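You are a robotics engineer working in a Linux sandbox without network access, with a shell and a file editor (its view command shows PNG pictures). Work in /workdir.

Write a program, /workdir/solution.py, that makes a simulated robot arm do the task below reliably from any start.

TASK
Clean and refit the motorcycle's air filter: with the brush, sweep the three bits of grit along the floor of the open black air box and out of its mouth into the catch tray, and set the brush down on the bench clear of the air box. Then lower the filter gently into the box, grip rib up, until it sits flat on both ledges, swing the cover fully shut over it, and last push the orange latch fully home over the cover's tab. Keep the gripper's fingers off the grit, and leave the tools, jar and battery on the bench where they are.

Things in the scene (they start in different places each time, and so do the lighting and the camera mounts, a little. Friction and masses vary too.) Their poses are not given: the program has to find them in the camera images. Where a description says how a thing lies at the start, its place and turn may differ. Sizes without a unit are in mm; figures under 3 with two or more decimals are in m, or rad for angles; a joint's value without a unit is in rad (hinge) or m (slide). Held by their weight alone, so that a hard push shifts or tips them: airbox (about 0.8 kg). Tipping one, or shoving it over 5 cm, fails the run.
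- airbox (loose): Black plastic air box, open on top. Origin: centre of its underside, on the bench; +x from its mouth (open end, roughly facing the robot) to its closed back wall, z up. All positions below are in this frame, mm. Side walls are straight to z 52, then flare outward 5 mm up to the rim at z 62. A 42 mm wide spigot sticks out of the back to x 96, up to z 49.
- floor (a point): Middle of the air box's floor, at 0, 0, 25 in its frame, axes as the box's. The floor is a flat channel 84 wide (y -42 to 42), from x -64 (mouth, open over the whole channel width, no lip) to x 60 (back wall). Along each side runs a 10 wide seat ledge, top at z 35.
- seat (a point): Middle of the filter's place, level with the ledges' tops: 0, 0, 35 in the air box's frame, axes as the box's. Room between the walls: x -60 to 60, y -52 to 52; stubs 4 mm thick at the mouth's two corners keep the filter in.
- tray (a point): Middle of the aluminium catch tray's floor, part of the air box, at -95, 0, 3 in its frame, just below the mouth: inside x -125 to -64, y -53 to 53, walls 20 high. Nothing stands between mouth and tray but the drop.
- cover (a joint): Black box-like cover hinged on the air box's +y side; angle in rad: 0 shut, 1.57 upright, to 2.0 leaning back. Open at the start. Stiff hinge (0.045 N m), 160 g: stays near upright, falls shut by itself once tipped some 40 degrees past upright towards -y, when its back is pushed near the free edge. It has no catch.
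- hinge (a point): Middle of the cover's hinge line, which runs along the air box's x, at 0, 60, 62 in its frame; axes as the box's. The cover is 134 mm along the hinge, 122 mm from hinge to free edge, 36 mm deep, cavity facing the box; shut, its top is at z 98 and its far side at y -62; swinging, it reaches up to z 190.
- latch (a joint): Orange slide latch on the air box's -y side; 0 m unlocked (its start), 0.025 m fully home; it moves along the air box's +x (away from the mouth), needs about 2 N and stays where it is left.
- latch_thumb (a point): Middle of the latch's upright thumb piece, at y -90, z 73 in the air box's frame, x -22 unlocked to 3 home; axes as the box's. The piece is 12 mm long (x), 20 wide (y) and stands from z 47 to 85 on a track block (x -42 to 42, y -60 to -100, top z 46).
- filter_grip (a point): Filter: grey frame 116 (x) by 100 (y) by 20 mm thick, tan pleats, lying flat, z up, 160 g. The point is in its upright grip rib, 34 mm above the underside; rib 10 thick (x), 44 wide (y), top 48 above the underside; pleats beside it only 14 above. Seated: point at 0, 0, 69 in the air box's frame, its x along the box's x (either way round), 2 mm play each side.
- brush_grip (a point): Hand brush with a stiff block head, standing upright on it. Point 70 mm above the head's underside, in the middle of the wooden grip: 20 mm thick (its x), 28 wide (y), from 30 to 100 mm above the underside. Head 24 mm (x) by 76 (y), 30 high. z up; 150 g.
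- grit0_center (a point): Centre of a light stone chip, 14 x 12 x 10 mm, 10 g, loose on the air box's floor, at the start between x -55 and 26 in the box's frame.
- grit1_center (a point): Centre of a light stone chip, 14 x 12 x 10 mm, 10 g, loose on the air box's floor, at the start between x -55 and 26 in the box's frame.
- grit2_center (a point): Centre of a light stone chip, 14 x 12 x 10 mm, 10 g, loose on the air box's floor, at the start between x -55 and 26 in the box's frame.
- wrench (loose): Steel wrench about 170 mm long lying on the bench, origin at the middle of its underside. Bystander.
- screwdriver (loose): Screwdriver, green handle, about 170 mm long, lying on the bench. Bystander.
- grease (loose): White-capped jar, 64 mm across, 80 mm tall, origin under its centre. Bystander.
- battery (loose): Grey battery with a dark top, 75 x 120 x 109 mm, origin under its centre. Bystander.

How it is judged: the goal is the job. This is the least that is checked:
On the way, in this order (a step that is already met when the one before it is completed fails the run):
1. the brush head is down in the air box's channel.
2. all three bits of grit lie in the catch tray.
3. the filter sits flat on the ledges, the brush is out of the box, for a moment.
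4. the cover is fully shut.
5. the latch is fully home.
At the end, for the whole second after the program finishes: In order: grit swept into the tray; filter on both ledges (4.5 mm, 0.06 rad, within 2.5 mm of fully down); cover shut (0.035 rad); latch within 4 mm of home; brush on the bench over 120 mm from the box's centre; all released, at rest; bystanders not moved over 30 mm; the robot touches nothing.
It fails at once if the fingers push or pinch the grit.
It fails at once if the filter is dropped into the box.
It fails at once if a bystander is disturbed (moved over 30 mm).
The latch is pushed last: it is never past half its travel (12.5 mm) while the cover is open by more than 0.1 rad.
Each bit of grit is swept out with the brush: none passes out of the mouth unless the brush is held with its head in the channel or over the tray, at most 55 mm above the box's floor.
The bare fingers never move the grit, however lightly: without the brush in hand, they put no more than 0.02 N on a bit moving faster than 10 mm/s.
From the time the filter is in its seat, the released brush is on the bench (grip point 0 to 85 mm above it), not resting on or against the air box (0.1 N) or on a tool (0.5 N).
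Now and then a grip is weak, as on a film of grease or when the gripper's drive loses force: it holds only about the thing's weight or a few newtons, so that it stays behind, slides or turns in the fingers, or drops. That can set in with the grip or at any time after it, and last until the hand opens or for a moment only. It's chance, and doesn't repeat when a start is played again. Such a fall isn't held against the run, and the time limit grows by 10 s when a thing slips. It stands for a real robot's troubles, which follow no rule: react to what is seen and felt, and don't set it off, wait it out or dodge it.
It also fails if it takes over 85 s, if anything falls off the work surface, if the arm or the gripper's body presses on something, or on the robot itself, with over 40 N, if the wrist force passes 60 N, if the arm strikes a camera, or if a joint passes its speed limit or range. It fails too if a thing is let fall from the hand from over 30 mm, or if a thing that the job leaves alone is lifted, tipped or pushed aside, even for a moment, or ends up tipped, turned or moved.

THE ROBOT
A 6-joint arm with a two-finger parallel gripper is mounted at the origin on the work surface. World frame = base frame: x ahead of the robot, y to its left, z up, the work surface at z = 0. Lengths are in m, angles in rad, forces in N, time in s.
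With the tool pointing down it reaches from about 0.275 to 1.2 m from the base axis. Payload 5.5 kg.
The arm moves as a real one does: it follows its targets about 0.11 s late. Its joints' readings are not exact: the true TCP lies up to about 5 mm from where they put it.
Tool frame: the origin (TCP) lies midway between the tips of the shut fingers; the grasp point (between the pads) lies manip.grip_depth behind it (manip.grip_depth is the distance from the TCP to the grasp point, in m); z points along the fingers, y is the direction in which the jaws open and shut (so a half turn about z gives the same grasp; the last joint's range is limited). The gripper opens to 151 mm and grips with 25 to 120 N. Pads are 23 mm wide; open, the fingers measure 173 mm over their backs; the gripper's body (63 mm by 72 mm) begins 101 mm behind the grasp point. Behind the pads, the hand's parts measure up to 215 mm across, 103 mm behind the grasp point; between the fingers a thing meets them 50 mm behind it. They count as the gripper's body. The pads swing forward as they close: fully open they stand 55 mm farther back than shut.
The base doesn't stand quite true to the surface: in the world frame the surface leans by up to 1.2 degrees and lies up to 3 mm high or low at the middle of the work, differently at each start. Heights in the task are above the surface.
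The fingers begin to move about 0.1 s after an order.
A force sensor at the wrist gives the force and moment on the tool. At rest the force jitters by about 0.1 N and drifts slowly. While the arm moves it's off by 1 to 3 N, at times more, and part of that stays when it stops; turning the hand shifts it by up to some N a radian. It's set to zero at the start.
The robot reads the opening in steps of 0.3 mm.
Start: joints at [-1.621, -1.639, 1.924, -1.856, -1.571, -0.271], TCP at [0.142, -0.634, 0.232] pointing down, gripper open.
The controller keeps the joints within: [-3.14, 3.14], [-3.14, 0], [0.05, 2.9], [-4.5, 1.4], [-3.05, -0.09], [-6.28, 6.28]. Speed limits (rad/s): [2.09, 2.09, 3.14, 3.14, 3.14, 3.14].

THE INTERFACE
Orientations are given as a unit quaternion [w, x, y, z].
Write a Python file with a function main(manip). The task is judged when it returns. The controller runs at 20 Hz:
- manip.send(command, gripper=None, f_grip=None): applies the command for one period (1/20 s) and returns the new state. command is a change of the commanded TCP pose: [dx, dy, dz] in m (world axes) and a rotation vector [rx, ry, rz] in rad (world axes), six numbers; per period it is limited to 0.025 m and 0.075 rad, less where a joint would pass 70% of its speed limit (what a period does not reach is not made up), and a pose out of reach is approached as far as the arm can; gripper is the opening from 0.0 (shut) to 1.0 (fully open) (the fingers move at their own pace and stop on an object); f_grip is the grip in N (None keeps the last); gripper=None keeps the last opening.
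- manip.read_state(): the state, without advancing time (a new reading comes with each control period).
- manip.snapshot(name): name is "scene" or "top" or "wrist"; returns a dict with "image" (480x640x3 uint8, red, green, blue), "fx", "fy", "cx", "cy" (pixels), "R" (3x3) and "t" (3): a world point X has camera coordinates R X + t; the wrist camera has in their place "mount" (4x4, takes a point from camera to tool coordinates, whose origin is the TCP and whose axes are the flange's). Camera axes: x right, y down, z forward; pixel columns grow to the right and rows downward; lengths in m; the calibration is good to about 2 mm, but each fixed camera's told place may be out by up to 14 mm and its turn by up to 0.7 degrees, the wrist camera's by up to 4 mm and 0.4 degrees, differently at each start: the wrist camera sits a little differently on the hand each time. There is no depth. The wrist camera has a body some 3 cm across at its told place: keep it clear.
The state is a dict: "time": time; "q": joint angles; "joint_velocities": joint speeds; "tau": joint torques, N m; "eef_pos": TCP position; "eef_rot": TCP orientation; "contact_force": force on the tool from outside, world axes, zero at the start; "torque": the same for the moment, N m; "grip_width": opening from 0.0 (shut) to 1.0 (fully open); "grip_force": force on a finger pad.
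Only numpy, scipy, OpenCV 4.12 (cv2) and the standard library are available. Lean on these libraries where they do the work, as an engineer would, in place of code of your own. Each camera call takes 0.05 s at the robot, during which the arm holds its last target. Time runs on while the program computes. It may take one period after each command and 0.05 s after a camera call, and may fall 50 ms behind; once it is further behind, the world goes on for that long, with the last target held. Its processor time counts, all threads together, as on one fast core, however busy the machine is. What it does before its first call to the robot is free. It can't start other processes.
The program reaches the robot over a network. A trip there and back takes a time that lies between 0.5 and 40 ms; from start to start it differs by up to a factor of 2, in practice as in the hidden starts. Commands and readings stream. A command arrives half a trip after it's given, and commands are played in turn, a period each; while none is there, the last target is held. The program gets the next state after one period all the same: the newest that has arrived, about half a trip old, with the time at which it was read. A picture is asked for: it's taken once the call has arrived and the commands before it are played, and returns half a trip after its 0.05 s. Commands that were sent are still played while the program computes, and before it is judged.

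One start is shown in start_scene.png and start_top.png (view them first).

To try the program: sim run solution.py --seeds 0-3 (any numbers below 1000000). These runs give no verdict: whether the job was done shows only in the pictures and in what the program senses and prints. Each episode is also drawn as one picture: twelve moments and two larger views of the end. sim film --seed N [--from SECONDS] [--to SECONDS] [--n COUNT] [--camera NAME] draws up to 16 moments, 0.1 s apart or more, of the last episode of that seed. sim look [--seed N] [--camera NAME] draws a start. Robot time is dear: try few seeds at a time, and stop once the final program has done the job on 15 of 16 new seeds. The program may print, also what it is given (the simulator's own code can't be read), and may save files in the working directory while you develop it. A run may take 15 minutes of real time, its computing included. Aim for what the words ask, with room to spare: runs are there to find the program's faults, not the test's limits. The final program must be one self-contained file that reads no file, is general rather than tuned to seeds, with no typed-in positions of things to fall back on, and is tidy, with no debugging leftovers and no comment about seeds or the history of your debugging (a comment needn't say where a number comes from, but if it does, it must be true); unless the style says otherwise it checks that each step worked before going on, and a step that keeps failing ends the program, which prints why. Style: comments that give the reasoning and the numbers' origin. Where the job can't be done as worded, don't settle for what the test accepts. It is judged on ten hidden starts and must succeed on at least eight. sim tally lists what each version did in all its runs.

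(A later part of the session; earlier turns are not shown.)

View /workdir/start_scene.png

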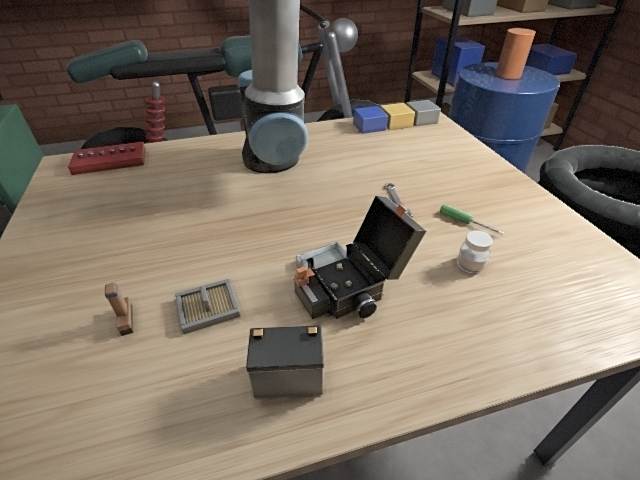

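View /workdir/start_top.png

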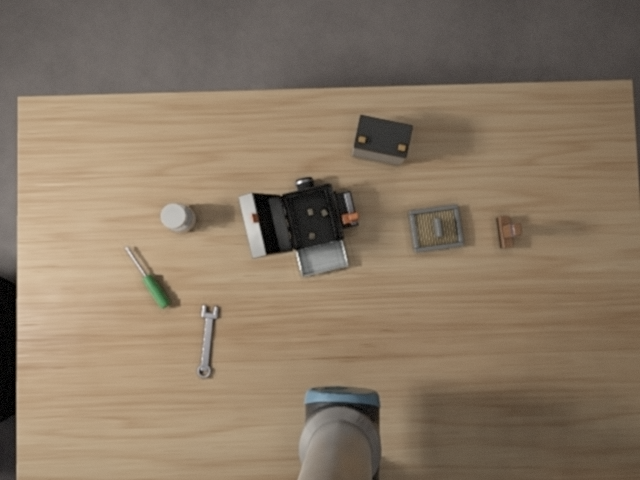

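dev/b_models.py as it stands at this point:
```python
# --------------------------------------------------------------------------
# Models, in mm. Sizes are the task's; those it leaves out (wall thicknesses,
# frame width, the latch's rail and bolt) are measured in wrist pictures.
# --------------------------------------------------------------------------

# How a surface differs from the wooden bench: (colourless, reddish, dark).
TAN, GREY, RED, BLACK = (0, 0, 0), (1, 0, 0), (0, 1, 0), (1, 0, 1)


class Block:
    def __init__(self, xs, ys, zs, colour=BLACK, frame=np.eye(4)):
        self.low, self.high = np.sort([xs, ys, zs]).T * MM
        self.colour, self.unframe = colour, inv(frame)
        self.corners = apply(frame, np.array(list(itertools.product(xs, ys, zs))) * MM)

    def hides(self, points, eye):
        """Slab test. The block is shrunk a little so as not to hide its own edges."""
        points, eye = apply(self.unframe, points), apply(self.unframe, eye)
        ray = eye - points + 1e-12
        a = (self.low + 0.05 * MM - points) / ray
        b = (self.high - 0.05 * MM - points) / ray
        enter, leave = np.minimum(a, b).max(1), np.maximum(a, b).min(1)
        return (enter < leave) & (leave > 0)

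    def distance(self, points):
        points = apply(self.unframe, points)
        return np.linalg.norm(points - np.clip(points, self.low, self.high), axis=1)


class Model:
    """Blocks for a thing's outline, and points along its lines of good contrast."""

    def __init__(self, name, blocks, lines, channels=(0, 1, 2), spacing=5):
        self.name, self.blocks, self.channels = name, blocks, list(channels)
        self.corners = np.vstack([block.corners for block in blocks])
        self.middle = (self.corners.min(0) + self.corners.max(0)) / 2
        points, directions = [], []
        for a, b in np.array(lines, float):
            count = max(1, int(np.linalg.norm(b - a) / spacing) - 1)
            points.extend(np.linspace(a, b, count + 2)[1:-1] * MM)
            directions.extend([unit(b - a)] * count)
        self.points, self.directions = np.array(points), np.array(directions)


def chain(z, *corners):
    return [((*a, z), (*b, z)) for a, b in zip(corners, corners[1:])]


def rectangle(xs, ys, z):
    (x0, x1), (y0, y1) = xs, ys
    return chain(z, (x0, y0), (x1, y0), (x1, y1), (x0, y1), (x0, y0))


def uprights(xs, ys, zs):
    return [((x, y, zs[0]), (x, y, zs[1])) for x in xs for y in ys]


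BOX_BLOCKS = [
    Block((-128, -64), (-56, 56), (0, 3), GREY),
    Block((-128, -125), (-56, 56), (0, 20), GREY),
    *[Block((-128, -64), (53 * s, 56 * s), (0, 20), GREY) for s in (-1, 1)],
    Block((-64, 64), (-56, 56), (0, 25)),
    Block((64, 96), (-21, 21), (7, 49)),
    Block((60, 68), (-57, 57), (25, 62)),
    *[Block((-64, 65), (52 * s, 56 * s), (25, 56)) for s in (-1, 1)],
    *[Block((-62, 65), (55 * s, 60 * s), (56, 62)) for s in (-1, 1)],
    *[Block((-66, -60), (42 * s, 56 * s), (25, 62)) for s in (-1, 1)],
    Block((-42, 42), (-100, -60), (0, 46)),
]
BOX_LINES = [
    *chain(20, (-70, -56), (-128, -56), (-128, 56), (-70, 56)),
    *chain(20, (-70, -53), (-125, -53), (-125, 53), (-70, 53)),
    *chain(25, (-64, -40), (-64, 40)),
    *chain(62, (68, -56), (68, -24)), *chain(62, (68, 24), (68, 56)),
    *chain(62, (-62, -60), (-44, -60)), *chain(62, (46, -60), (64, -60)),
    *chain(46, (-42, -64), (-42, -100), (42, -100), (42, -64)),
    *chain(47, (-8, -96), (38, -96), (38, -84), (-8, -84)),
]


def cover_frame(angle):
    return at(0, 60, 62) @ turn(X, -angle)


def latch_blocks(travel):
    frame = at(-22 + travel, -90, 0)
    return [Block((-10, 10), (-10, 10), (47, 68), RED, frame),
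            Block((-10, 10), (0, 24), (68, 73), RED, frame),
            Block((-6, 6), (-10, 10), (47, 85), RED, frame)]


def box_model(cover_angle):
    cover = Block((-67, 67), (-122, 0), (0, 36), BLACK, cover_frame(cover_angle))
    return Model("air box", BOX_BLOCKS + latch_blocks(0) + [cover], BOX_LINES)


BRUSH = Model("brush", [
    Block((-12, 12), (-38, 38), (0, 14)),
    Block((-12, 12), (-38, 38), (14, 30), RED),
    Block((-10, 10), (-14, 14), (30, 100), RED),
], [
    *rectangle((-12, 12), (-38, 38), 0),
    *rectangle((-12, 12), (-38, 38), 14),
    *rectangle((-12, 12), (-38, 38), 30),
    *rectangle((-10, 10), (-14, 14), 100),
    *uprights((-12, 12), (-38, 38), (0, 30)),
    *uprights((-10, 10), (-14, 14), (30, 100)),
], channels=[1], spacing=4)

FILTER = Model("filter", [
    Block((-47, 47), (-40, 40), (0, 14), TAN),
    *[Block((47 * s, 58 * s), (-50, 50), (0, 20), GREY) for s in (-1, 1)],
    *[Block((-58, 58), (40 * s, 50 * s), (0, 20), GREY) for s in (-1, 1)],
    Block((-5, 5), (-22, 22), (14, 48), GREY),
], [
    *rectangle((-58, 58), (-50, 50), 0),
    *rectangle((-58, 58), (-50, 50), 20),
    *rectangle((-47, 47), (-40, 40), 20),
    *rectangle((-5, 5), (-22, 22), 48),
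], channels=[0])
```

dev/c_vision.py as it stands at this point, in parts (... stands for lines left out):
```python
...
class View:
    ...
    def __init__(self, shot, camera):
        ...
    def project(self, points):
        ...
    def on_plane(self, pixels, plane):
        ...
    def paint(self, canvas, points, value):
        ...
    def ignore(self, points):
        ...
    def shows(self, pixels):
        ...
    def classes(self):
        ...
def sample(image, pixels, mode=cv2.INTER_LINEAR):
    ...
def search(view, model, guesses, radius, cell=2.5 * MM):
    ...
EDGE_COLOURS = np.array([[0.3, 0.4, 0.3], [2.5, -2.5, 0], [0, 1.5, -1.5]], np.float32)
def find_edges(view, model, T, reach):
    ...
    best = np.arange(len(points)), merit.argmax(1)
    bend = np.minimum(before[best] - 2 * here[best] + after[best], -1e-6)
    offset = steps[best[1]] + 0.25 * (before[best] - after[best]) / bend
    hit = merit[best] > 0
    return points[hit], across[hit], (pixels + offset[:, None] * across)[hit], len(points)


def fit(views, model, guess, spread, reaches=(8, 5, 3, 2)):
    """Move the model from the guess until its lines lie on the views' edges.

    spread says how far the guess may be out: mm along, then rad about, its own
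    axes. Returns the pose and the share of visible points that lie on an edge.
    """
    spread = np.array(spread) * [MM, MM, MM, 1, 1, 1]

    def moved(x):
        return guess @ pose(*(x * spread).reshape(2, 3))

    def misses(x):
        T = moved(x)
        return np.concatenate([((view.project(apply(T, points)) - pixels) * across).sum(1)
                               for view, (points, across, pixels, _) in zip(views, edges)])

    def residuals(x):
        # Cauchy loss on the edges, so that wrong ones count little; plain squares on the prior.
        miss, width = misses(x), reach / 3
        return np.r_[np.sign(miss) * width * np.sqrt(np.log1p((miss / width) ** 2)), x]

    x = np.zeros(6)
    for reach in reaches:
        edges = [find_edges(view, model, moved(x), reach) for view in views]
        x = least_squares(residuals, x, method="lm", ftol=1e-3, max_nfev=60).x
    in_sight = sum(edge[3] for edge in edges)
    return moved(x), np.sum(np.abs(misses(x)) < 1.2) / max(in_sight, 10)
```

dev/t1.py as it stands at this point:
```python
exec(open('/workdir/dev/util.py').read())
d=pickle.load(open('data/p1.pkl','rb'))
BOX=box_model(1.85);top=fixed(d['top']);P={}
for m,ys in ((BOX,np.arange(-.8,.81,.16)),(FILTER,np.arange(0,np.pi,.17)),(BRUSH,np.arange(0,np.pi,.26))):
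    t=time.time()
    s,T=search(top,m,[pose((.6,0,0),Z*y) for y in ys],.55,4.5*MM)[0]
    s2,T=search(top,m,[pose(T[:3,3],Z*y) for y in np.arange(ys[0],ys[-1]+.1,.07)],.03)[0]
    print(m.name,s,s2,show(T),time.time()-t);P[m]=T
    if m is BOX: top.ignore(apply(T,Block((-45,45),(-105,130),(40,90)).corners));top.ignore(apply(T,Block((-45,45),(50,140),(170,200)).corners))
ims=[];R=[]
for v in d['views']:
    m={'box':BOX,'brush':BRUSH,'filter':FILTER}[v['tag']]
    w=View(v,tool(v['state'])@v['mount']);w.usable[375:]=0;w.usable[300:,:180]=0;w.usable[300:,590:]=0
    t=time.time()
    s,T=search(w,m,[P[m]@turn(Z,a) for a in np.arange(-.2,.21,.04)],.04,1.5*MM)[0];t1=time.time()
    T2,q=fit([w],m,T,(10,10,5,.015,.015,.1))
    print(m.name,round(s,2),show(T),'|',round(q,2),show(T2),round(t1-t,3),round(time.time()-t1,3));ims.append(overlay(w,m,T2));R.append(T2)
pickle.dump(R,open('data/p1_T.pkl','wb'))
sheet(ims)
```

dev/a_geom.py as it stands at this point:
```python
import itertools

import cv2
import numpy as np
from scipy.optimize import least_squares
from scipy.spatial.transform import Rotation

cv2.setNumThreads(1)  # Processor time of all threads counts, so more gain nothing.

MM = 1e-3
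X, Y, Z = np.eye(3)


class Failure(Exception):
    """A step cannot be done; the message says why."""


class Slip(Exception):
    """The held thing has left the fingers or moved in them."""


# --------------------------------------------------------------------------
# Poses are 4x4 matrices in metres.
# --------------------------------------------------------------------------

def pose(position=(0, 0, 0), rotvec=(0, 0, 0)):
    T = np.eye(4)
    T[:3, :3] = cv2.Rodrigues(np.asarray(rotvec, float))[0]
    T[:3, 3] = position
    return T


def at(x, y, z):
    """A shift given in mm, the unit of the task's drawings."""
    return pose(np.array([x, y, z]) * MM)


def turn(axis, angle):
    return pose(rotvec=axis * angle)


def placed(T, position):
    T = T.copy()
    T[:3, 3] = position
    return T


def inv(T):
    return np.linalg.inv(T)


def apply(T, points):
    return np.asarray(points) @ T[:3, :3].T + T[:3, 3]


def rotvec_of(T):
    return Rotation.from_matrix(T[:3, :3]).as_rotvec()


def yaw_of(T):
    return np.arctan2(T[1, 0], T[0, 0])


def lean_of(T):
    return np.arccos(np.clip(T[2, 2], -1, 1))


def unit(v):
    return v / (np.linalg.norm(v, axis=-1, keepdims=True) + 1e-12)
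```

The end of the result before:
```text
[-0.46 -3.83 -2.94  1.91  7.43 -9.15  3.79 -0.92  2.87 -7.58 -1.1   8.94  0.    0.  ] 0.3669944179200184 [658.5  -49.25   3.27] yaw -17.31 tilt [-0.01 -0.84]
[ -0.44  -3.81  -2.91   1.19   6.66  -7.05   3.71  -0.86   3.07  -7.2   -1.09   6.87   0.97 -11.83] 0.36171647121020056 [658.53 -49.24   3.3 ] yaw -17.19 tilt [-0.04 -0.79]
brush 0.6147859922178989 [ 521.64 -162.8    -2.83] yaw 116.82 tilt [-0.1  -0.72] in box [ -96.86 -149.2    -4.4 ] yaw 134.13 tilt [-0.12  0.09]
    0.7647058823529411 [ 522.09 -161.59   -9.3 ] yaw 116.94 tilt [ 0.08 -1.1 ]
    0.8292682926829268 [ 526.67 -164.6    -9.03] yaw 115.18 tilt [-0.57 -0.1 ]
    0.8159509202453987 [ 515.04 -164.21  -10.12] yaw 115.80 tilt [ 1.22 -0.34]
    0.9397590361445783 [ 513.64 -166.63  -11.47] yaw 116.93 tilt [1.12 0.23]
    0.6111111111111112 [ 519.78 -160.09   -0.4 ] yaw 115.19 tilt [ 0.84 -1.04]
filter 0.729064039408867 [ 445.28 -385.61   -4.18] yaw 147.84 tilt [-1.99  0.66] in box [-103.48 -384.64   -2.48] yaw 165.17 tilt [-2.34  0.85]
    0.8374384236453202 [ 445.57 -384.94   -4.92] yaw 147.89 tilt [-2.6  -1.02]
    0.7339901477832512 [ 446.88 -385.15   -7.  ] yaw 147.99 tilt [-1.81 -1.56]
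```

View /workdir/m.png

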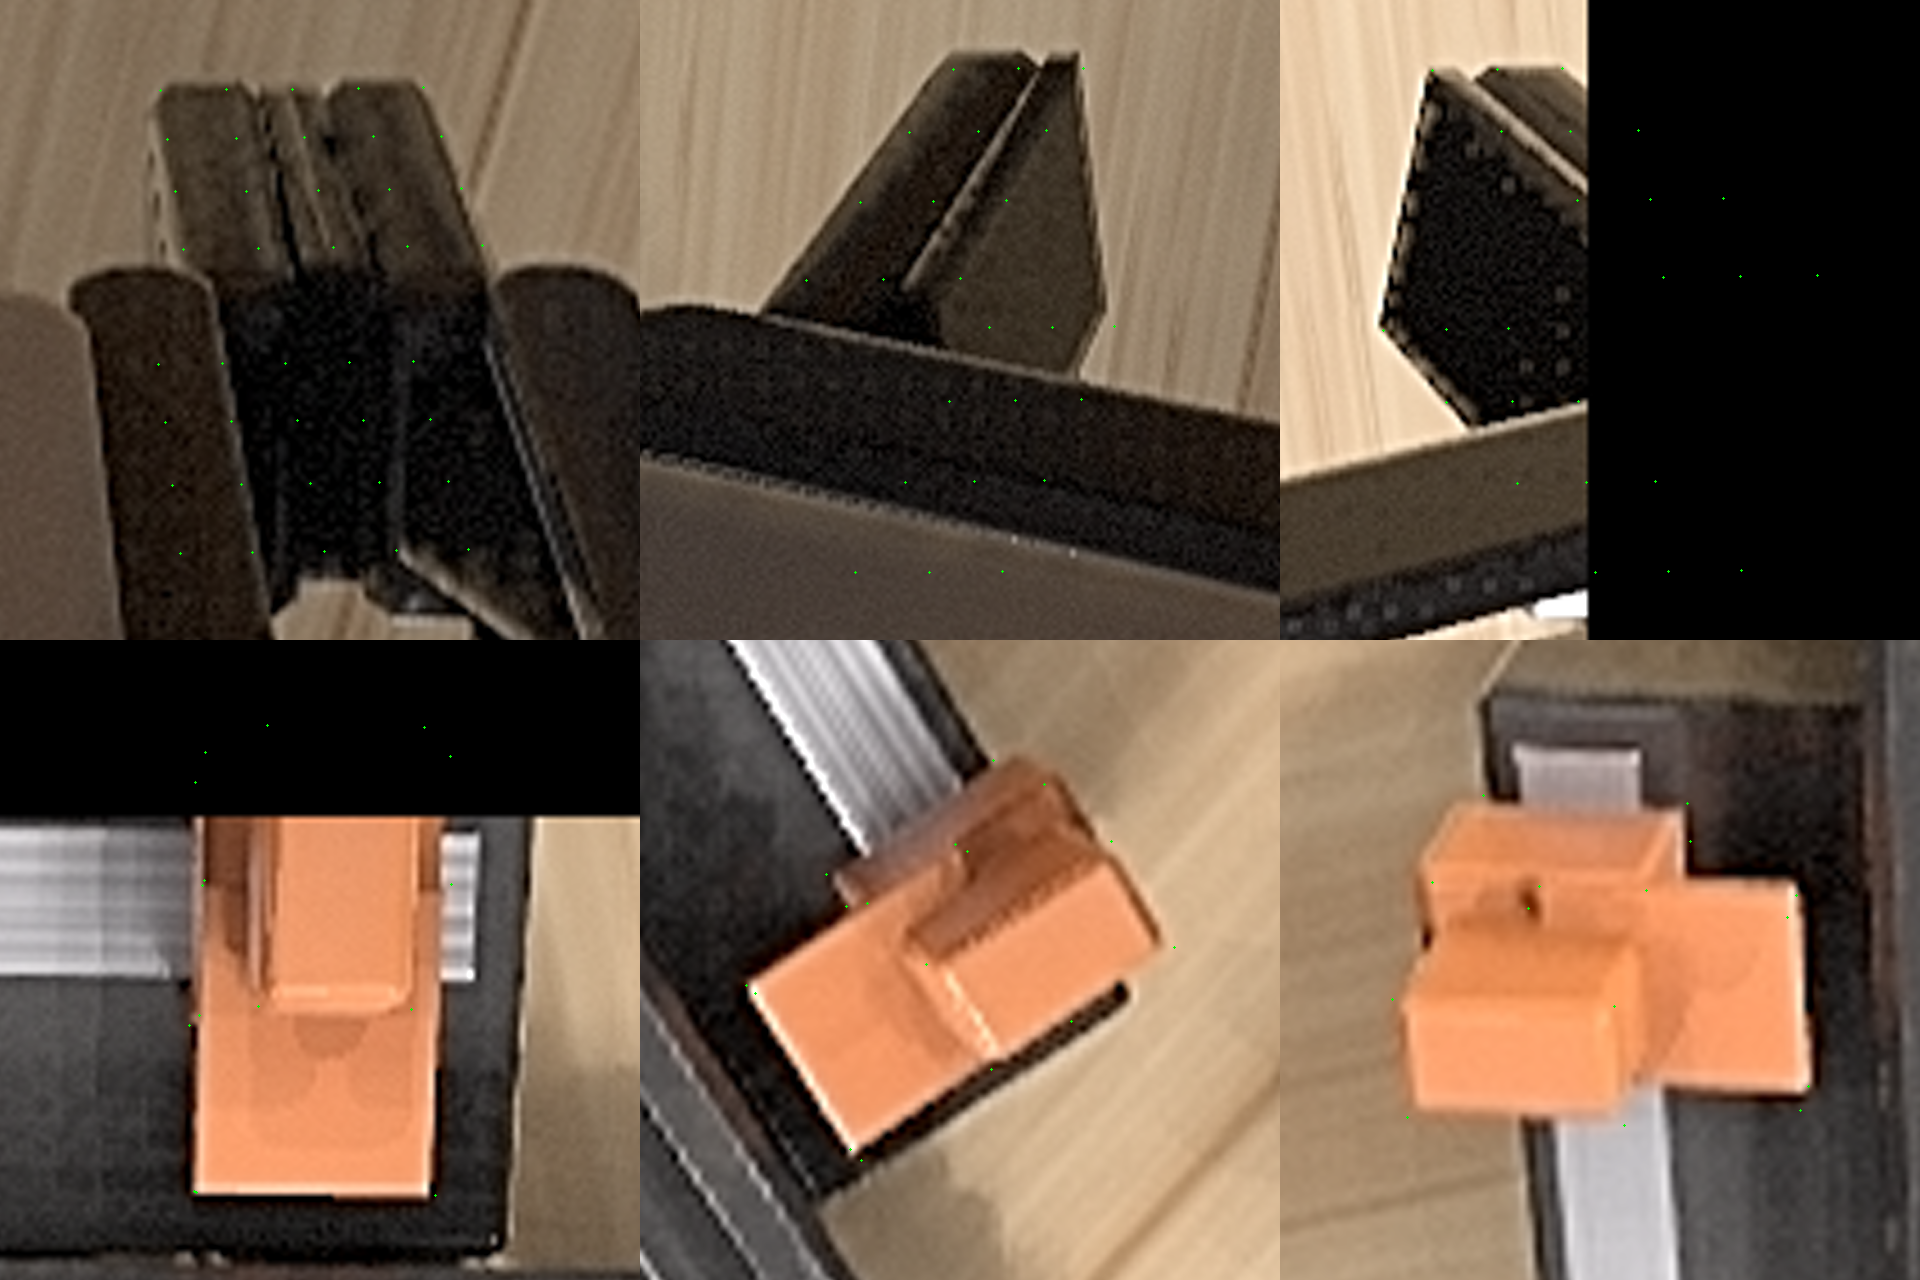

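```bash
cd /workdir; python3 - <<'E'
s=open('dev/b_models.py').read()
s=s[:s.index('def cover_frame')]+'''def cover_frame(angle):
    return at(0, 60, 62) @ turn(X, -angle)


def latch_frame(travel):
    return at(-22 + travel, -90, 0)


def cover_blocks(frame):
    return [Block((-67, 67), (-122, 0), (0, 36), BLACK, frame)]


def latch_blocks(frame):
    return [Block((-10, 10), (-10, 10), (47, 68), RED, frame),
            Block((-10, 10), (0, 24), (68, 73), RED, frame),
            Block((-6, 6), (-10, 10), (47, 85), RED, frame)]


def box_model(cover_angle, latch_travel=0):
    moving = cover_blocks(cover_frame(cover_angle)) + latch_blocks(latch_frame(latch_travel))
    return Model("air box", BOX_BLOCKS + moving, BOX_LINES)


COVER = Model("cover", cover_blocks(np.eye(4)), [
    *rectangle((-67, 67), (-122, 0), 36),
])

LATCH = Model("latch", latch_blocks(np.eye(4)), [
    *chain(73, (-10, 0), (-10, 14)), *chain(73, (10, 0), (10, 14)),
    *chain(62, (-10, 0), (-10, -10), (10, -10), (10, 0)),
], channels=[1], spacing=2)

# Rounded edges are seen a little inside the sharp ones of the blocks.
BRUSH = Model("brush", [
    Block((-12, 12), (-38, 38), (0, 14)),
    Block((-12, 12), (-38, 38), (14, 30), RED),
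    Block((-10, 10), (-14, 14), (30, 100), RED),
], [
    *rectangle((-12, 12), (-38, 38), 0),
    *rectangle((-12, 12), (-38, 38), 14),
    *rectangle((-11.6, 11.6), (-37.6, 37.6), 29.3),
    *rectangle((-9.5, 9.5), (-13.5, 13.5), 98),
    *uprights((-11.8, 11.8), (-37.8, 37.8), (0, 30)),
    *uprights((-9, 9), (-13, 13), (30, 90)),
], channels=[1], spacing=3)

FILTER = Model("filter", [
    Block((-47, 47), (-40, 40), (0, 14), TAN),
    *[Block((47 * s, 58 * s), (-50, 50), (0, 20), GREY) for s in (-1, 1)],
    *[Block((-58, 58), (40 * s, 50 * s), (0, 20), GREY) for s in (-1, 1)],
    Block((-5, 5), (-22, 22), (14, 48), GREY),
], [
    *rectangle((-57.7, 57.7), (-49.7, 49.7), 1),
    *rectangle((-57.6, 57.6), (-49.6, 49.6), 19.5),
    *rectangle((-47, 47), (-40, 40), 20),
    *rectangle((-4.7, 4.7), (-21.7, 21.7), 47.5),
], channels=[0])


def pad_setback(gap):
    """The pads swing on links; 80 mm ones give the task's 55 mm at full opening."""
    return 80 - np.sqrt(80 ** 2 - (gap / 2 + 0.5) ** 2)


def pads_model(gap):
    """The fingertips' outline as the wrist camera sees it, in the tool frame."""
    inner, outer, tip = gap / 2, gap / 2 + 10, -pad_setback(gap)
    blocks, lines = [], []
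    for s in (-1, 1):
        blocks.append(Block((-11.5, 11.5), (s * inner, s * outer), (tip - 35, tip)))
        lines += chain(tip, (11.5, s * inner), (11.5, s * outer))
        lines += uprights([11.5], [s * outer], (tip - 28, tip))
        if gap > 20:
            lines += chain(tip, (-11.5, s * inner), (11.5, s * inner))
    return Model("fingertips", blocks, lines, spacing=2)


def hand_parts(gap):
    """Corner points of the pads and finger links in the tool frame, a little oversize."""
    inner, tip = gap / 2, -pad_setback(gap)
    pad = list(itertools.product((-12.5, 12.5), (inner - 1, inner + 11), (tip - 45, tip)))
    link = [*itertools.product((-17, 17), (inner + 8, inner + 32), [tip - 36]),
            *itertools.product((-19, 19), (inner + 8, inner + 35), [tip - 70]),
            *itertools.product((-19, 19), (0, 40), (-100, -150))]
    return [np.array(part) * [MM, s * MM, MM] for part in (pad, link) for s in (-1, 1)]


'''
s=s.replace('''"""Slab test. The block is shrunk a little so as not to hide its own edges."""''','''"""Slab test. The block is shrunk by 1 mm so as not to hide its own rounded edges."""''').replace('0.05 * MM','1.01 * MM')
open('dev/b_models.py','w').write(s)
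s=open('dev/c_vision.py').read()
s=s.replace('def fit(views, model, guess,','def fit(sights, guess,').replace('''"""Move the model from the guess until its lines lie on the views' edges.

''','''"""Move a thing from the guess until its lines lie on the pictures' edges.

    sights holds (view, model) pairs.
''').replace('for view, (points, across, pixels, _) in zip(views, edges)','for (view, _), (points, across, pixels, _) in zip(sights, edges)').replace('for view in views]','for view, model in sights]')
open('dev/c_vision.py','w').write(s)
E
cat > dev/d_robot.py <<'E'
def grit_on_floor(view, box):
    """The outlines of the light chips on the black floor and ledges: box x, y in mm."""
    xs, ys = np.arange(-62, 57, 0.5), np.arange(-45, 45, 0.5)
    # The plan view is taken at the chips' shoulders, 8 mm above the floor.
    grid = np.stack([*np.meshgrid(xs, ys), np.full((len(ys), len(xs)), 33)], axis=-1)
    plan = sample(view.image, view.project(apply(box, grid * MM)))
    light = np.log(cv2.blur(plan[..., 0], (3, 3)) + np.float32(15))
    # A top-hat wider than a chip removes the plastic's broad sheen, an opening
    # narrower than a chip its glints.
    light = cv2.morphologyEx(light, cv2.MORPH_TOPHAT, np.ones((51, 51), np.uint8))
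    chips = cv2.morphologyEx((light > 0.45).astype(np.uint8), cv2.MORPH_OPEN,
                             cv2.getStructuringElement(cv2.MORPH_ELLIPSE, (13, 13)),
                             borderType=cv2.BORDER_CONSTANT, borderValue=0)
    outlines, _ = cv2.findContours(chips, cv2.RETR_EXTERNAL, cv2.CHAIN_APPROX_NONE)
    return [outline[:, 0] * 0.5 + [xs[0], ys[0]] for outline in outlines]


# --------------------------------------------------------------------------
# The arm.
# --------------------------------------------------------------------------

PERIOD = 0.05
FULL_GAP = 151  # mm
GRIP_FORCE = 50  # N; the things weigh about 1.5 N.
# Tool pointing down with its jaws along a frame's x and its camera on the -y
# side, which at the air box is the side away from the cover.
DOWN = turn(Z, -np.pi / 2) @ turn(X, np.pi)


def to_coordinates(T):
    """Tool pose as position, lean from DOWN and twist.

    Moving straight in these never winds the last joint past a half turn from DOWN.
    """
    axis = np.cross(-Z, T[:3, 2])
    lean = unit(axis) * np.arctan2(np.linalg.norm(axis), -T[2, 2])
    return np.r_[T[:3, 3], lean, yaw_of(pose(rotvec=-lean) @ T @ inv(DOWN))]


def from_coordinates(c):
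    return pose(c[:3], c[3:6]) @ turn(Z, c[6]) @ DOWN


class Arm:
    def __init__(self, manip):
        self.manip = manip
        self.state = manip.read_state()
        self.target = self.tool
        self.gap_order = FULL_GAP
        self.held_gap = None  # The gap a held thing should keep, while there is one.
        self.mount_fix = np.eye(4)

    @property
    def tool(self):
        w, x, y, z = self.state["eef_rot"]
        return pose(self.state["eef_pos"], Rotation.from_quat([x, y, z, w]).as_rotvec())

    @property
    def gap(self):
        return self.state["grip_width"] * FULL_GAP

    @property
    def force(self):
        return np.array(self.state["contact_force"])

    def step(self, target):
        command = np.r_[target[:3, 3] - self.target[:3, 3], rotvec_of(target @ inv(self.target))]
        self.state = self.manip.send(command, self.gap_order / FULL_GAP, GRIP_FORCE)
        self.target = target
        if self.held_gap is not None and self.gap < self.held_gap / 2:
            self.held_gap = None
            raise Setback("it slipped out of the fingers")

    def wait(self, seconds):
        for _ in range(round(seconds / PERIOD)):
            self.step(self.target)

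    def settle(self):
        for _ in range(12):
            self.step(self.target)
            if np.abs(self.state["joint_velocities"]).max() < 0.008:
                break

    def move(self, goal, speed=0.45, limit=20):
        """Move smoothly through what should be free space; a force over limit stops it."""
        start, change = to_coordinates(self.target), to_coordinates(goal) - to_coordinates(self.target)
        swing = np.arctan2(goal[1, 3], goal[0, 3]) - np.arctan2(start[1], start[0])
        # Peak rates stay under the 70% of the joint limits at which commands are cut.
        seconds = np.pi / 2 * max(np.linalg.norm(change[:3]) / speed + np.linalg.norm(change[3:6]) / 1.1,
                                  abs(change[6]) / 1.25, abs(change[6] - swing) / 1.8, abs(swing) / 1.1,
                                  np.sqrt(np.linalg.norm(change[:3])) * 0.9, 0.1)
        before = self.force
        for phase in np.linspace(0, np.pi, int(seconds / PERIOD) + 2)[1:]:
            self.step(from_coordinates(start + change * (1 - np.cos(phase)) / 2))
            if np.linalg.norm(self.force - before) > limit and np.linalg.norm(self.force) > limit / 2:
                self.give_way()
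                raise Setback("the hand met something on its way")

    def give_way(self):
        """Pull the target, which runs ahead of the arm, back to where the arm is."""
        start, here = to_coordinates(self.target), to_coordinates(self.tool)
        count = int(max(np.linalg.norm((here - start)[:3]) / 0.02, np.linalg.norm((here - start)[3:]) / 0.06))
        for c in np.linspace(start, here, count + 2)[1:]:
            self.step(from_coordinates(c))

    def feel(self, goal, speed, limit):
        """Creep towards the goal; stop and return True if the force changes by limit.

        The sensor's offset wanders with every move, so it is taken afresh here.
        """
        self.settle()
        start, end, before = to_coordinates(self.target), to_coordinates(goal), self.force
        count = int(np.linalg.norm((end - start)[:3]) / speed / PERIOD)
        for c in np.linspace(start, end, count + 2)[1:]:
            self.step(from_coordinates(c))
            if np.linalg.norm(self.force - before) > limit:
                self.give_way()
                return True
        return False

    def rise(self, height):
        if self.target[2, 3] < height - MM:
            self.move(placed(self.target, [*self.target[:2, 3], height]))

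    def set_gap(self, gap):
        """Order an opening in mm and wait until the fingers are there or have stopped."""
        self.gap_order = gap
        history = []
        while abs(self.gap - gap) > 1 and len(history) < 40:
            self.step(self.target)
            history.append(self.gap)
            if len(history) > 6 and np.ptp(history[-4:]) < 0.4:
                break

    def fixed_view(self, name):
        shot = self.manip.snapshot(name)
        return View(shot, inv(pose(shot["t"], cv2.Rodrigues(np.asarray(shot["R"]))[0])))

    def wrist_view(self):
        self.settle()
        shot = self.manip.snapshot("wrist")
        view = View(shot, self.tool @ self.mount_fix @ shot["mount"])
        for part in hand_parts(self.gap):
            view.ignore(apply(self.tool, part))
        return view

    def calibrate_camera(self):
        """Take out the wrist camera's mounting error, twice the filter's play.

        The fingertips are at known places in the tool frame. Shut, they fix the
        direction to the TCP; open, their spread fixes its distance.
        """
        sights = []
        for gap in (FULL_GAP, 0):
            self.set_gap(gap)
            shot = self.manip.snapshot("wrist")
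            sights.append((View(shot, np.asarray(shot["mount"])), pads_model(gap)))
        self.gap_order = FULL_GAP
        tool, share = max((fit(sights, at(x, y, 0), (5, 5, 5, 0.002, 0.002, 0.004), (12, 6, 3, 2))
                           for x in (-2.5, 2.5) for y in (-2.5, 2.5)), key=lambda result: result[1])
        if share < 0.5:
            raise Failure("the wrist camera cannot make out the fingertips")
        self.mount_fix = inv(tool)


E
sed -i 's/class Slip(Exception):/class Setback(Exception):/; s/"""The held thing has left the fingers or moved in them."""/"""A try at a step went wrong, but another may work."""/' dev/a_geom.py
cat > dev/e_job.py <<'E'
# --------------------------------------------------------------------------
# The job.
# --------------------------------------------------------------------------

TRAVEL_HEIGHT = 0.22
CARRY_HEIGHT = 125
GRIP_HEIGHT = {BRUSH: 67, FILTER: 39}


class Job:
    def __init__(self, manip):
        self.arm = Arm(manip)
        self.grip_depth = manip.grip_depth
        self.where = {}
        self.held = self.in_hand = None

    def survey(self):
        top = self.arm.fixed_view("top")
        centre = top.on_plane(top.centre, np.eye(4))

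        def find(models, yaws):
            _, T = search(top, models[0], [pose(centre, Z * yaw) for yaw in yaws], 0.6, 5 * MM)[0]
            guesses = [pose(T[:3, 3], Z * yaw) for yaw in np.linspace(yaws[0], yaws[-1], 2 * len(yaws))]
            score, T, index = max(((*search(top, model, guesses, 0.04)[0], i) for i, model in enumerate(models)), key=lambda r: r[0])
            print(models[0].name, score, index)
            if score < 0.5:
                raise Failure(f"the top camera does not show the {models[0].name}")
            top.ignore(apply(T, models[index].corners))
            return T, index
        angles = (1.85, 1.7, 2.0)
        self.box, index = find([box_model(a) for a in angles], np.linspace(-0.7, 0.7, 9))
        self.box_model = box_model(angles[index])
        for model in (FILTER, BRUSH):
            self.where[model], _ = find([model], np.linspace(0, np.pi, 17))

    def look_at(self, point, yaw, height):
        tool = turn(Z, yaw) @ DOWN
        drop = height - point[2]
        self.arm.gap_order = FULL_GAP
        self.arm.move(placed(tool, point - apply(tool, [0.04 - 0.226 * drop, -0.015, drop])))
        self.arm.set_gap(FULL_GAP)
        return self.arm.wrist_view()

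    def locate_box(self):
        view = self.look_at(apply(self.box, np.array([-25, -10, 25]) * MM), yaw_of(self.box), TRAVEL_HEIGHT)
        _, T = search(view, self.box_model, [self.box @ turn(Z, a) for a in np.linspace(-0.12, 0.12, 7)], 0.04, 2 * MM)[0]
        T, share = fit([(view, self.box_model)], T, (10, 10, 8, 0.015, 0.015, 0.1), (12, 8, 5, 3, 2))
        if share < 0.6:
            raise Setback("the wrist camera cannot make out the air box")
        self.box = T
        self.grit = grit_on_floor(view, T)
        print([(g.mean(0), g[:, 0].max()) for g in self.grit])

    def track_box(self, view):
        if self.held:
            for block in self.held.blocks:
                view.ignore(apply(self.arm.tool @ self.in_hand, block.corners))
        T, share = fit([(view, self.box_model)], self.box, (3, 3, 0.5, 0.001, 0.001, 0.02), (5, 3, 2))
        if share > 0.6:
            self.box = T

    def on_bench(self, T):
        local = inv(self.box) @ T
        return self.box @ pose([*local[:2, 3], 0], Z * yaw_of(local))

    def pick(self, model):
        arm = self.arm
        T = self.on_bench(self.where[model])
        if abs(yaw_of(inv(self.box) @ T)) > np.pi / 2:
            T = T @ turn(Z, np.pi)
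        view = self.look_at(apply(T, model.middle), yaw_of(T), 0.16)
        _, T = search(view, model, [T @ turn(Z, a) for a in np.linspace(-0.24, 0.24, 13)], 0.04, 1.5 * MM)[0]
        T, share = fit([(view, model)], T, (10, 10, 1, 0.004, 0.004, 0.1))
        grasp = at(0, 0, GRIP_HEIGHT[model]) @ DOWN @ pose(Z * self.grip_depth)
        arm.gap_order = 45
        arm.move(T @ at(0, 0, 65) @ grasp)
        arm.set_gap(45)
        arm.move(T @ grasp, 0.15, 10)
        arm.settle()
        arm.set_gap(0)
        print("gap", arm.gap, arm.state["grip_force"])
        self.held, self.in_hand, arm.held_gap = model, inv(grasp), arm.gap
        self.check_grip()
        self.bring(T @ at(0, 0, CARRY_HEIGHT))
        self.check_grip()
        self.where[model] = T

    def bring(self, T, speed=0.35, limit=12):
        self.arm.move(T @ inv(self.in_hand), speed, limit)

    def press(self, T, speed, limit):
        return self.arm.feel(T @ inv(self.in_hand), speed, limit)

    def held_in_box(self):
        return (inv(self.box) @ self.arm.target @ self.in_hand)[:3, 3] / MM

    def check_grip(self):
        view = self.arm.wrist_view()
        T, share = fit([(view, self.held)], self.arm.tool @ self.in_hand, (1, 3, 1, 0.01, 0.003, 0.01))
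        self.in_hand = inv(self.arm.tool) @ T
        return view

    def sweep(self):
        rear = max(g[:, 0].max() for g in self.grit)
        x = np.clip((rear + 60) / 2, 40, 47.3)
        self.bring(self.box @ at(x, 0, CARRY_HEIGHT))
        self.bring(self.box @ at(x, 0, 72))
        self.track_box(self.check_grip())
        self.bring(self.box @ at(x, 0, 62))
        print(self.press(self.box @ at(x, 0, 38), 0.04, 4))
        print(self.press(self.box @ at(x, 0, 18), 0.015, 2.5))
        z = self.held_in_box()[2]
        print("floor", self.held_in_box())
        self.bring(self.box @ at(x, 0, z + 2.5))
        print(self.press(self.box @ at(-66, 0, z + 2.5), 0.07, 5))
        self.bring(self.box @ at(-66, 0, 75))
        self.bring(self.box @ at(-170, 0, CARRY_HEIGHT))
        view = self.check_grip()
        self.track_box(view)
        self.grit = grit_on_floor(view, self.box)
        print("left", len(self.grit))

    def park(self):
        T = self.box @ at(-200, -30, 0)
        self.bring(T @ at(0, 0, CARRY_HEIGHT))
        self.bring(T @ at(0, 0, 10))
        print(self.press(T @ at(0, 0, -10), 0.015, 2.5), self.held_in_box())
        self.release()

    def release(self):
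        self.held = self.arm.held_gap = None
        self.arm.set_gap(45)
        self.arm.rise(0.16)

    def seat(self):
        self.bring(self.box @ at(0, 0, CARRY_HEIGHT))
        self.bring(self.box @ at(0, 0, 72))
        self.track_box(self.check_grip())
        self.bring(self.box @ at(0, 0, 65))
        print(self.press(self.box @ at(0, 0, 42), 0.03, 4))
        print(self.press(self.box @ at(0, 0, 28), 0.012, 3), self.held_in_box())
        self.release()
        view = self.arm.wrist_view()
        self.track_box(view)
        T, share = fit([(view, FILTER)], self.box @ at(0, 0, 35), (3, 3, 5, 0.05, 0.05, 0.05))

    def shut(self):
        arm = self.arm
        arm.gap_order = 0
        arm.move(self.box @ at(0, 0, 215) @ DOWN)
        arm.move(self.box @ at(0, 175, 215) @ DOWN)
        arm.move(self.box @ at(0, 175, 142) @ DOWN)
        print(arm.feel(self.box @ at(0, 105, 164) @ DOWN, 0.1, 6))
        print(arm.feel(self.box @ at(0, 0, 158) @ DOWN, 0.1, 6))
        arm.move(self.box @ at(-20, 0, 200) @ DOWN)
        arm.wait(0.3)
        view = arm.wrist_view()
        self.box_model = box_model(0)
        self.track_box(view)
        fit([(view, COVER)], self.box @ cover_frame(0), (0.1, 0.1, 0.1, 0.2, 0.001, 0.001))
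        fit([(view, LATCH)], self.box @ latch_frame(0), (10, 0.1, 0.1, 0.001, 0.001, 0.001))

    def latch(self):
        arm = self.arm
        arm.move(self.box @ at(-52, -92, 130) @ DOWN)
        arm.move(self.box @ at(-52, -92, 76) @ DOWN, 0.2, 10)
        print(arm.feel(self.box @ at(-11, -92, 76) @ DOWN, 0.02, 6), (inv(self.box) @ arm.target)[:3, 3])
        arm.settle()
        arm.move(self.box @ at(-25, -92, 76) @ DOWN)
        arm.move(self.box @ at(-25, -92, 130) @ DOWN)
        arm.move(self.box @ at(-20, -20, 180) @ DOWN)
        view = arm.wrist_view()
        self.box_model = box_model(0, 25)
        self.track_box(view)
        fit([(view, LATCH)], self.box @ latch_frame(25), (10, 0.1, 0.1, 0.001, 0.001, 0.001))


def main(manip):
    job = Job(manip)
    job.survey()
    job.arm.calibrate_camera()
    job.locate_box()
    job.pick(BRUSH)
    job.sweep()
    job.park()
    job.pick(FILTER)
    job.seat()
    job.shut()
    job.latch()
E
cat > dev/harness.py <<'E'


import pickle, traceback, sys
np.set_printoptions(precision=2,suppress=True,linewidth=160)
_main,_fit=main,fit
REC=dict(states=[],fits=[],shots=[])
def _now(): return REC['states'][-1]['time'] if REC['states'] else 0
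def fit(sights,guess,*a,**k):
    T,q=_fit(sights,guess,*a,**k);D=inv(guess)@T
    f=sys._getframe(1)
    while f.f_code.co_name in('<genexpr>','best_fit','<listcomp>'): f=f.f_back
    REC['fits'].append(dict(t=_now(),who=f.f_code.co_name,name=sights[0][1].name,T=T,q=q,guess=guess,views=[dict(image=v.image,usable=v.usable.copy(),camera=v.camera,fx=v.focal[0],fy=v.focal[1],cx=v.centre[0],cy=v.centre[1],pts=m.points) for v,m in sights]))
    return T,q
class Wrap:
    def __init__(s,m): s.m=m;s.grip_depth=m.grip_depth;s.n=0;s.f=dict(FAULT) if FAULT else None
    def read_state(s): return s.m.read_state()
    def send(s,c,g=None,f=None):
        if s.f and REC['states']:
            st=REC['states'][-1]
            if 't0' not in s.f and st['grip_force']>10 and abs(st['grip_width']*151-s.f['gap'])<3: s.f['t0']=st['time']
            if 't0' in s.f and 0<=st['time']-s.f['t0']-s.f['after']<s.f.get('dur',.45): g=(s.f['gap']+s.f.get('by',6))/151
        st=s.m.send(c,g,f);REC['states'].append(dict(st,cmd=c,g=g));return st
    def snapshot(s,n):
        v=s.m.snapshot(n);REC['shots'].append(dict(v,name=n,state=s.m.read_state()));return v
def main(manip):
    try: _main(Wrap(manip))
    except Exception: print(traceback.format_exc())
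    finally:
        print('end',_now());pickle.dump(REC,open(f'data/r{SEED}.pkl','wb'))
E
cat > dev/run.sh <<'E'
#!/bin/bash
# usage: run.sh seed[:fault] ...
cd /workdir; cat dev/0_head.py dev/[a-e]_*.py > solution.py
one(){ s=${1%%:*}; f=None; [[ $1 == *:* ]] && f="dict(${1#*:})"; (cat solution.py; echo "SEED=$s;FAULT=$f"; cat dev/harness.py) > dev/tmp_$s.py; sim run dev/tmp_$s.py --seeds $s > data/out_$s.txt 2>&1; rm dev/tmp_$s.py; }
for a in "$@"; do one $a; cat data/out_${a%%:*}.txt; done
E
cat > dev/show.py <<'E'
exec(open('/workdir/dev/util.py').read())
r=pickle.load(open(f'/workdir/data/r{sys.argv[1]}.pkl','rb'));ims=[]
t0,t1=(float(sys.argv[2]),float(sys.argv[3])) if len(sys.argv)>2 else (0,999)
for k,g in itertools.groupby(r['fits'],lambda f:(f['t'],f['name'],f['who'])):
    g=list(g);f=max(g,key=lambda f:f['q']);D=inv(f['guess'])@f['T']
    if not t0<=f['t']<=t1: continue
    print(f"{f['t']:5.1f} {f['who']:14.14s} {f['name']:8.8s} n{len(g)} q {f['q']:.2f} d {D[:3,3]*1e3} {np.degrees(rotvec_of(D))} | {show(f['T'])}")
    for v in f['views']:
        w=View(v,v['camera']);w.usable=v['usable'];m={'brush':BRUSH,'filter':FILTER}.get(f['name'])
        if m is None: m=Model('p',[Block((0,1),(0,1),(5000,5001))],[((0,0,0),(1,1,1))]);m.points=v['pts']
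        im=overlay(w,m,f['T'],480);cv2.putText(im,f"{f['t']:.1f} {f['who']} {f['q']:.2f}",(5,20),0,.6,(255,255,0),2);ims.append(im)
sheet(ims,4)
E
touch dev/0_head.py; chmod +x dev/run.sh; time dev/run.sh 0; python3 dev/show.py 0
```

View /workdir/m.png

```text
seed 0: ran (25.89 s, 0.57 s of it while the program computed)
  peaks (forces smoothed over 0.04 s; joint_speed as a share of its limit): {'wrist_N': 20.44, 'joint_speed': 0.42}
  printed:
    air box 0.8413737416267395 0
    filter 0.7873075008392334 0
    brush 0.8669644594192505 0
    [(array([-36.13,  26.1 ]), np.float64(-30.0)), (array([25.37,  2.17]), np.float64(32.5)), (array([-38.04, -14.42]), np.float64(-31.0))]
    gap 18.456445623342177 50.26765823364258
    False
    True
    floor [46.07  0.   22.78]
    False
    left 0
    True [-199.86  -30.12   -0.49]
    gap 7.690185676392573 50.98514378070831
    Traceback (most recent call last):
      File "/workdir/dev/tmp_0.py", line 778, in main
        try: _main(Wrap(manip))
             ~~~~~^^^^^^^^^^^^^
      File "/workdir/dev/tmp_0.py", line 748, in main
        job.pick(FILTER)
        ~~~~~~~~^^^^^^^^
      File "/workdir/dev/tmp_0.py", line 646, in pick
        self.bring(T @ at(0, 0, CARRY_HEIGHT))
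        ~~~~~~~~~~^^^^^^^^^^^^^^^^^^^^^^^^^^^^
      File "/workdir/dev/tmp_0.py", line 651, in bring
        self.arm.move(T @ inv(self.in_hand), speed, limit)
        ~~~~~~~~~~~~~^^^^^^^^^^^^^^^^^^^^^^^^^^^^^^^^^^^^^
      File "/workdir/dev/tmp_0.py", line 491, in move
        self.step(from_coordinates(start + change * (1 - np.cos(phase)) / 2))
        ~~~~~~~~~^^^^^^^^^^^^^^^^^^^^^^^^^^^^^^^^^^^^^^^^^^^^^^^^^^^^^^^^^^^^
      File "/workdir/dev/tmp_0.py", line 469, in step
        raise Setback("it slipped out of the fingers")
    program.Setback: it slipped out of the fingers
    
    end 24.5583
seed 0 drawn, picture: /workdir/pics/film_3_0.png
1 run
  1.6 calibrate_came fingerti n4 q 0.95 d [-0.88  3.16 -2.84] [ 0.03  0.03 -0.2 ] | [-3.38  0.66 -2.84] yaw -0.20 tilt [ 0.03 -0.03]
  4.7 locate_box     air box  n1 q 0.99 d [0.71 0.61 4.02] [ 0.72 -0.37 -0.45] | [659.72 -49.36   4.02] yaw -16.97 tilt [-0.56 -0.58]
  6.2 pick           brush    n1 q 0.80 d [ 0.26  0.54 -0.16] [ 0.2   0.23 -0.93] | [ 523.11 -165.33    1.42] yaw -61.80 tilt [-0.62 -0.88]
  8.6 check_grip     brush    n1 q 0.69 d [-0.55  1.65 -0.93] [ 0.74  0.17 -0.13] | [ 524.58 -164.23    0.76] yaw -61.92 tilt [-1.22 -1.35]
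  9.6 check_grip     brush    n1 q 0.74 d [-0.23  0.34 -0.72] [ 0.05  0.14 -0.23] | [ 521.95 -166.85  125.63] yaw -62.02 tilt [-0.6  -1.02]
 11.3 check_grip     brush    n1 q 0.80 d [-0.03 -0.04 -0.08] [0.2  0.1  0.21] | [702.96 -63.53  75.95] yaw -16.76 tilt [-0.48 -0.81]
 11.3 track_box      air box  n1 q 0.95 d [-0.31  0.41 -0.29] [-0.   -0.01 -0.02] | [659.55 -48.88   3.73] yaw -16.98 tilt [-0.56 -0.57]
 17.1 check_grip     brush    n1 q 0.84 d [-0.05  0.17 -0.16] [0.04 0.08 0.13] | [495.84  -0.3  127.46] yaw -16.85 tilt [-0.5  -0.63]
 17.1 track_box      air box  n1 q 0.98 d [ 0.23 -1.02  0.45] [ 0.01  0.   -0.06] | [659.46 -49.92   4.17] yaw -17.04 tilt [-0.56 -0.58]
 21.5 pick           filter   n1 q 0.85 d [-0.84  0.23 -0.85] [-0.   -0.02 -1.36] | [ 445.84 -385.73   -2.17] yaw -31.80 tilt [-0.57 -0.57]
 24.1 check_grip     filter   n1 q 0.83 d [-0.58 -1.01 -0.  ] [-0.2   0.02  0.02] | [ 445.09 -386.68   -1.8 ] yaw -31.78 tilt [-0.47 -0.37]

real	0m28.436s
user	0m0.026s
sys	0m0.014s
```

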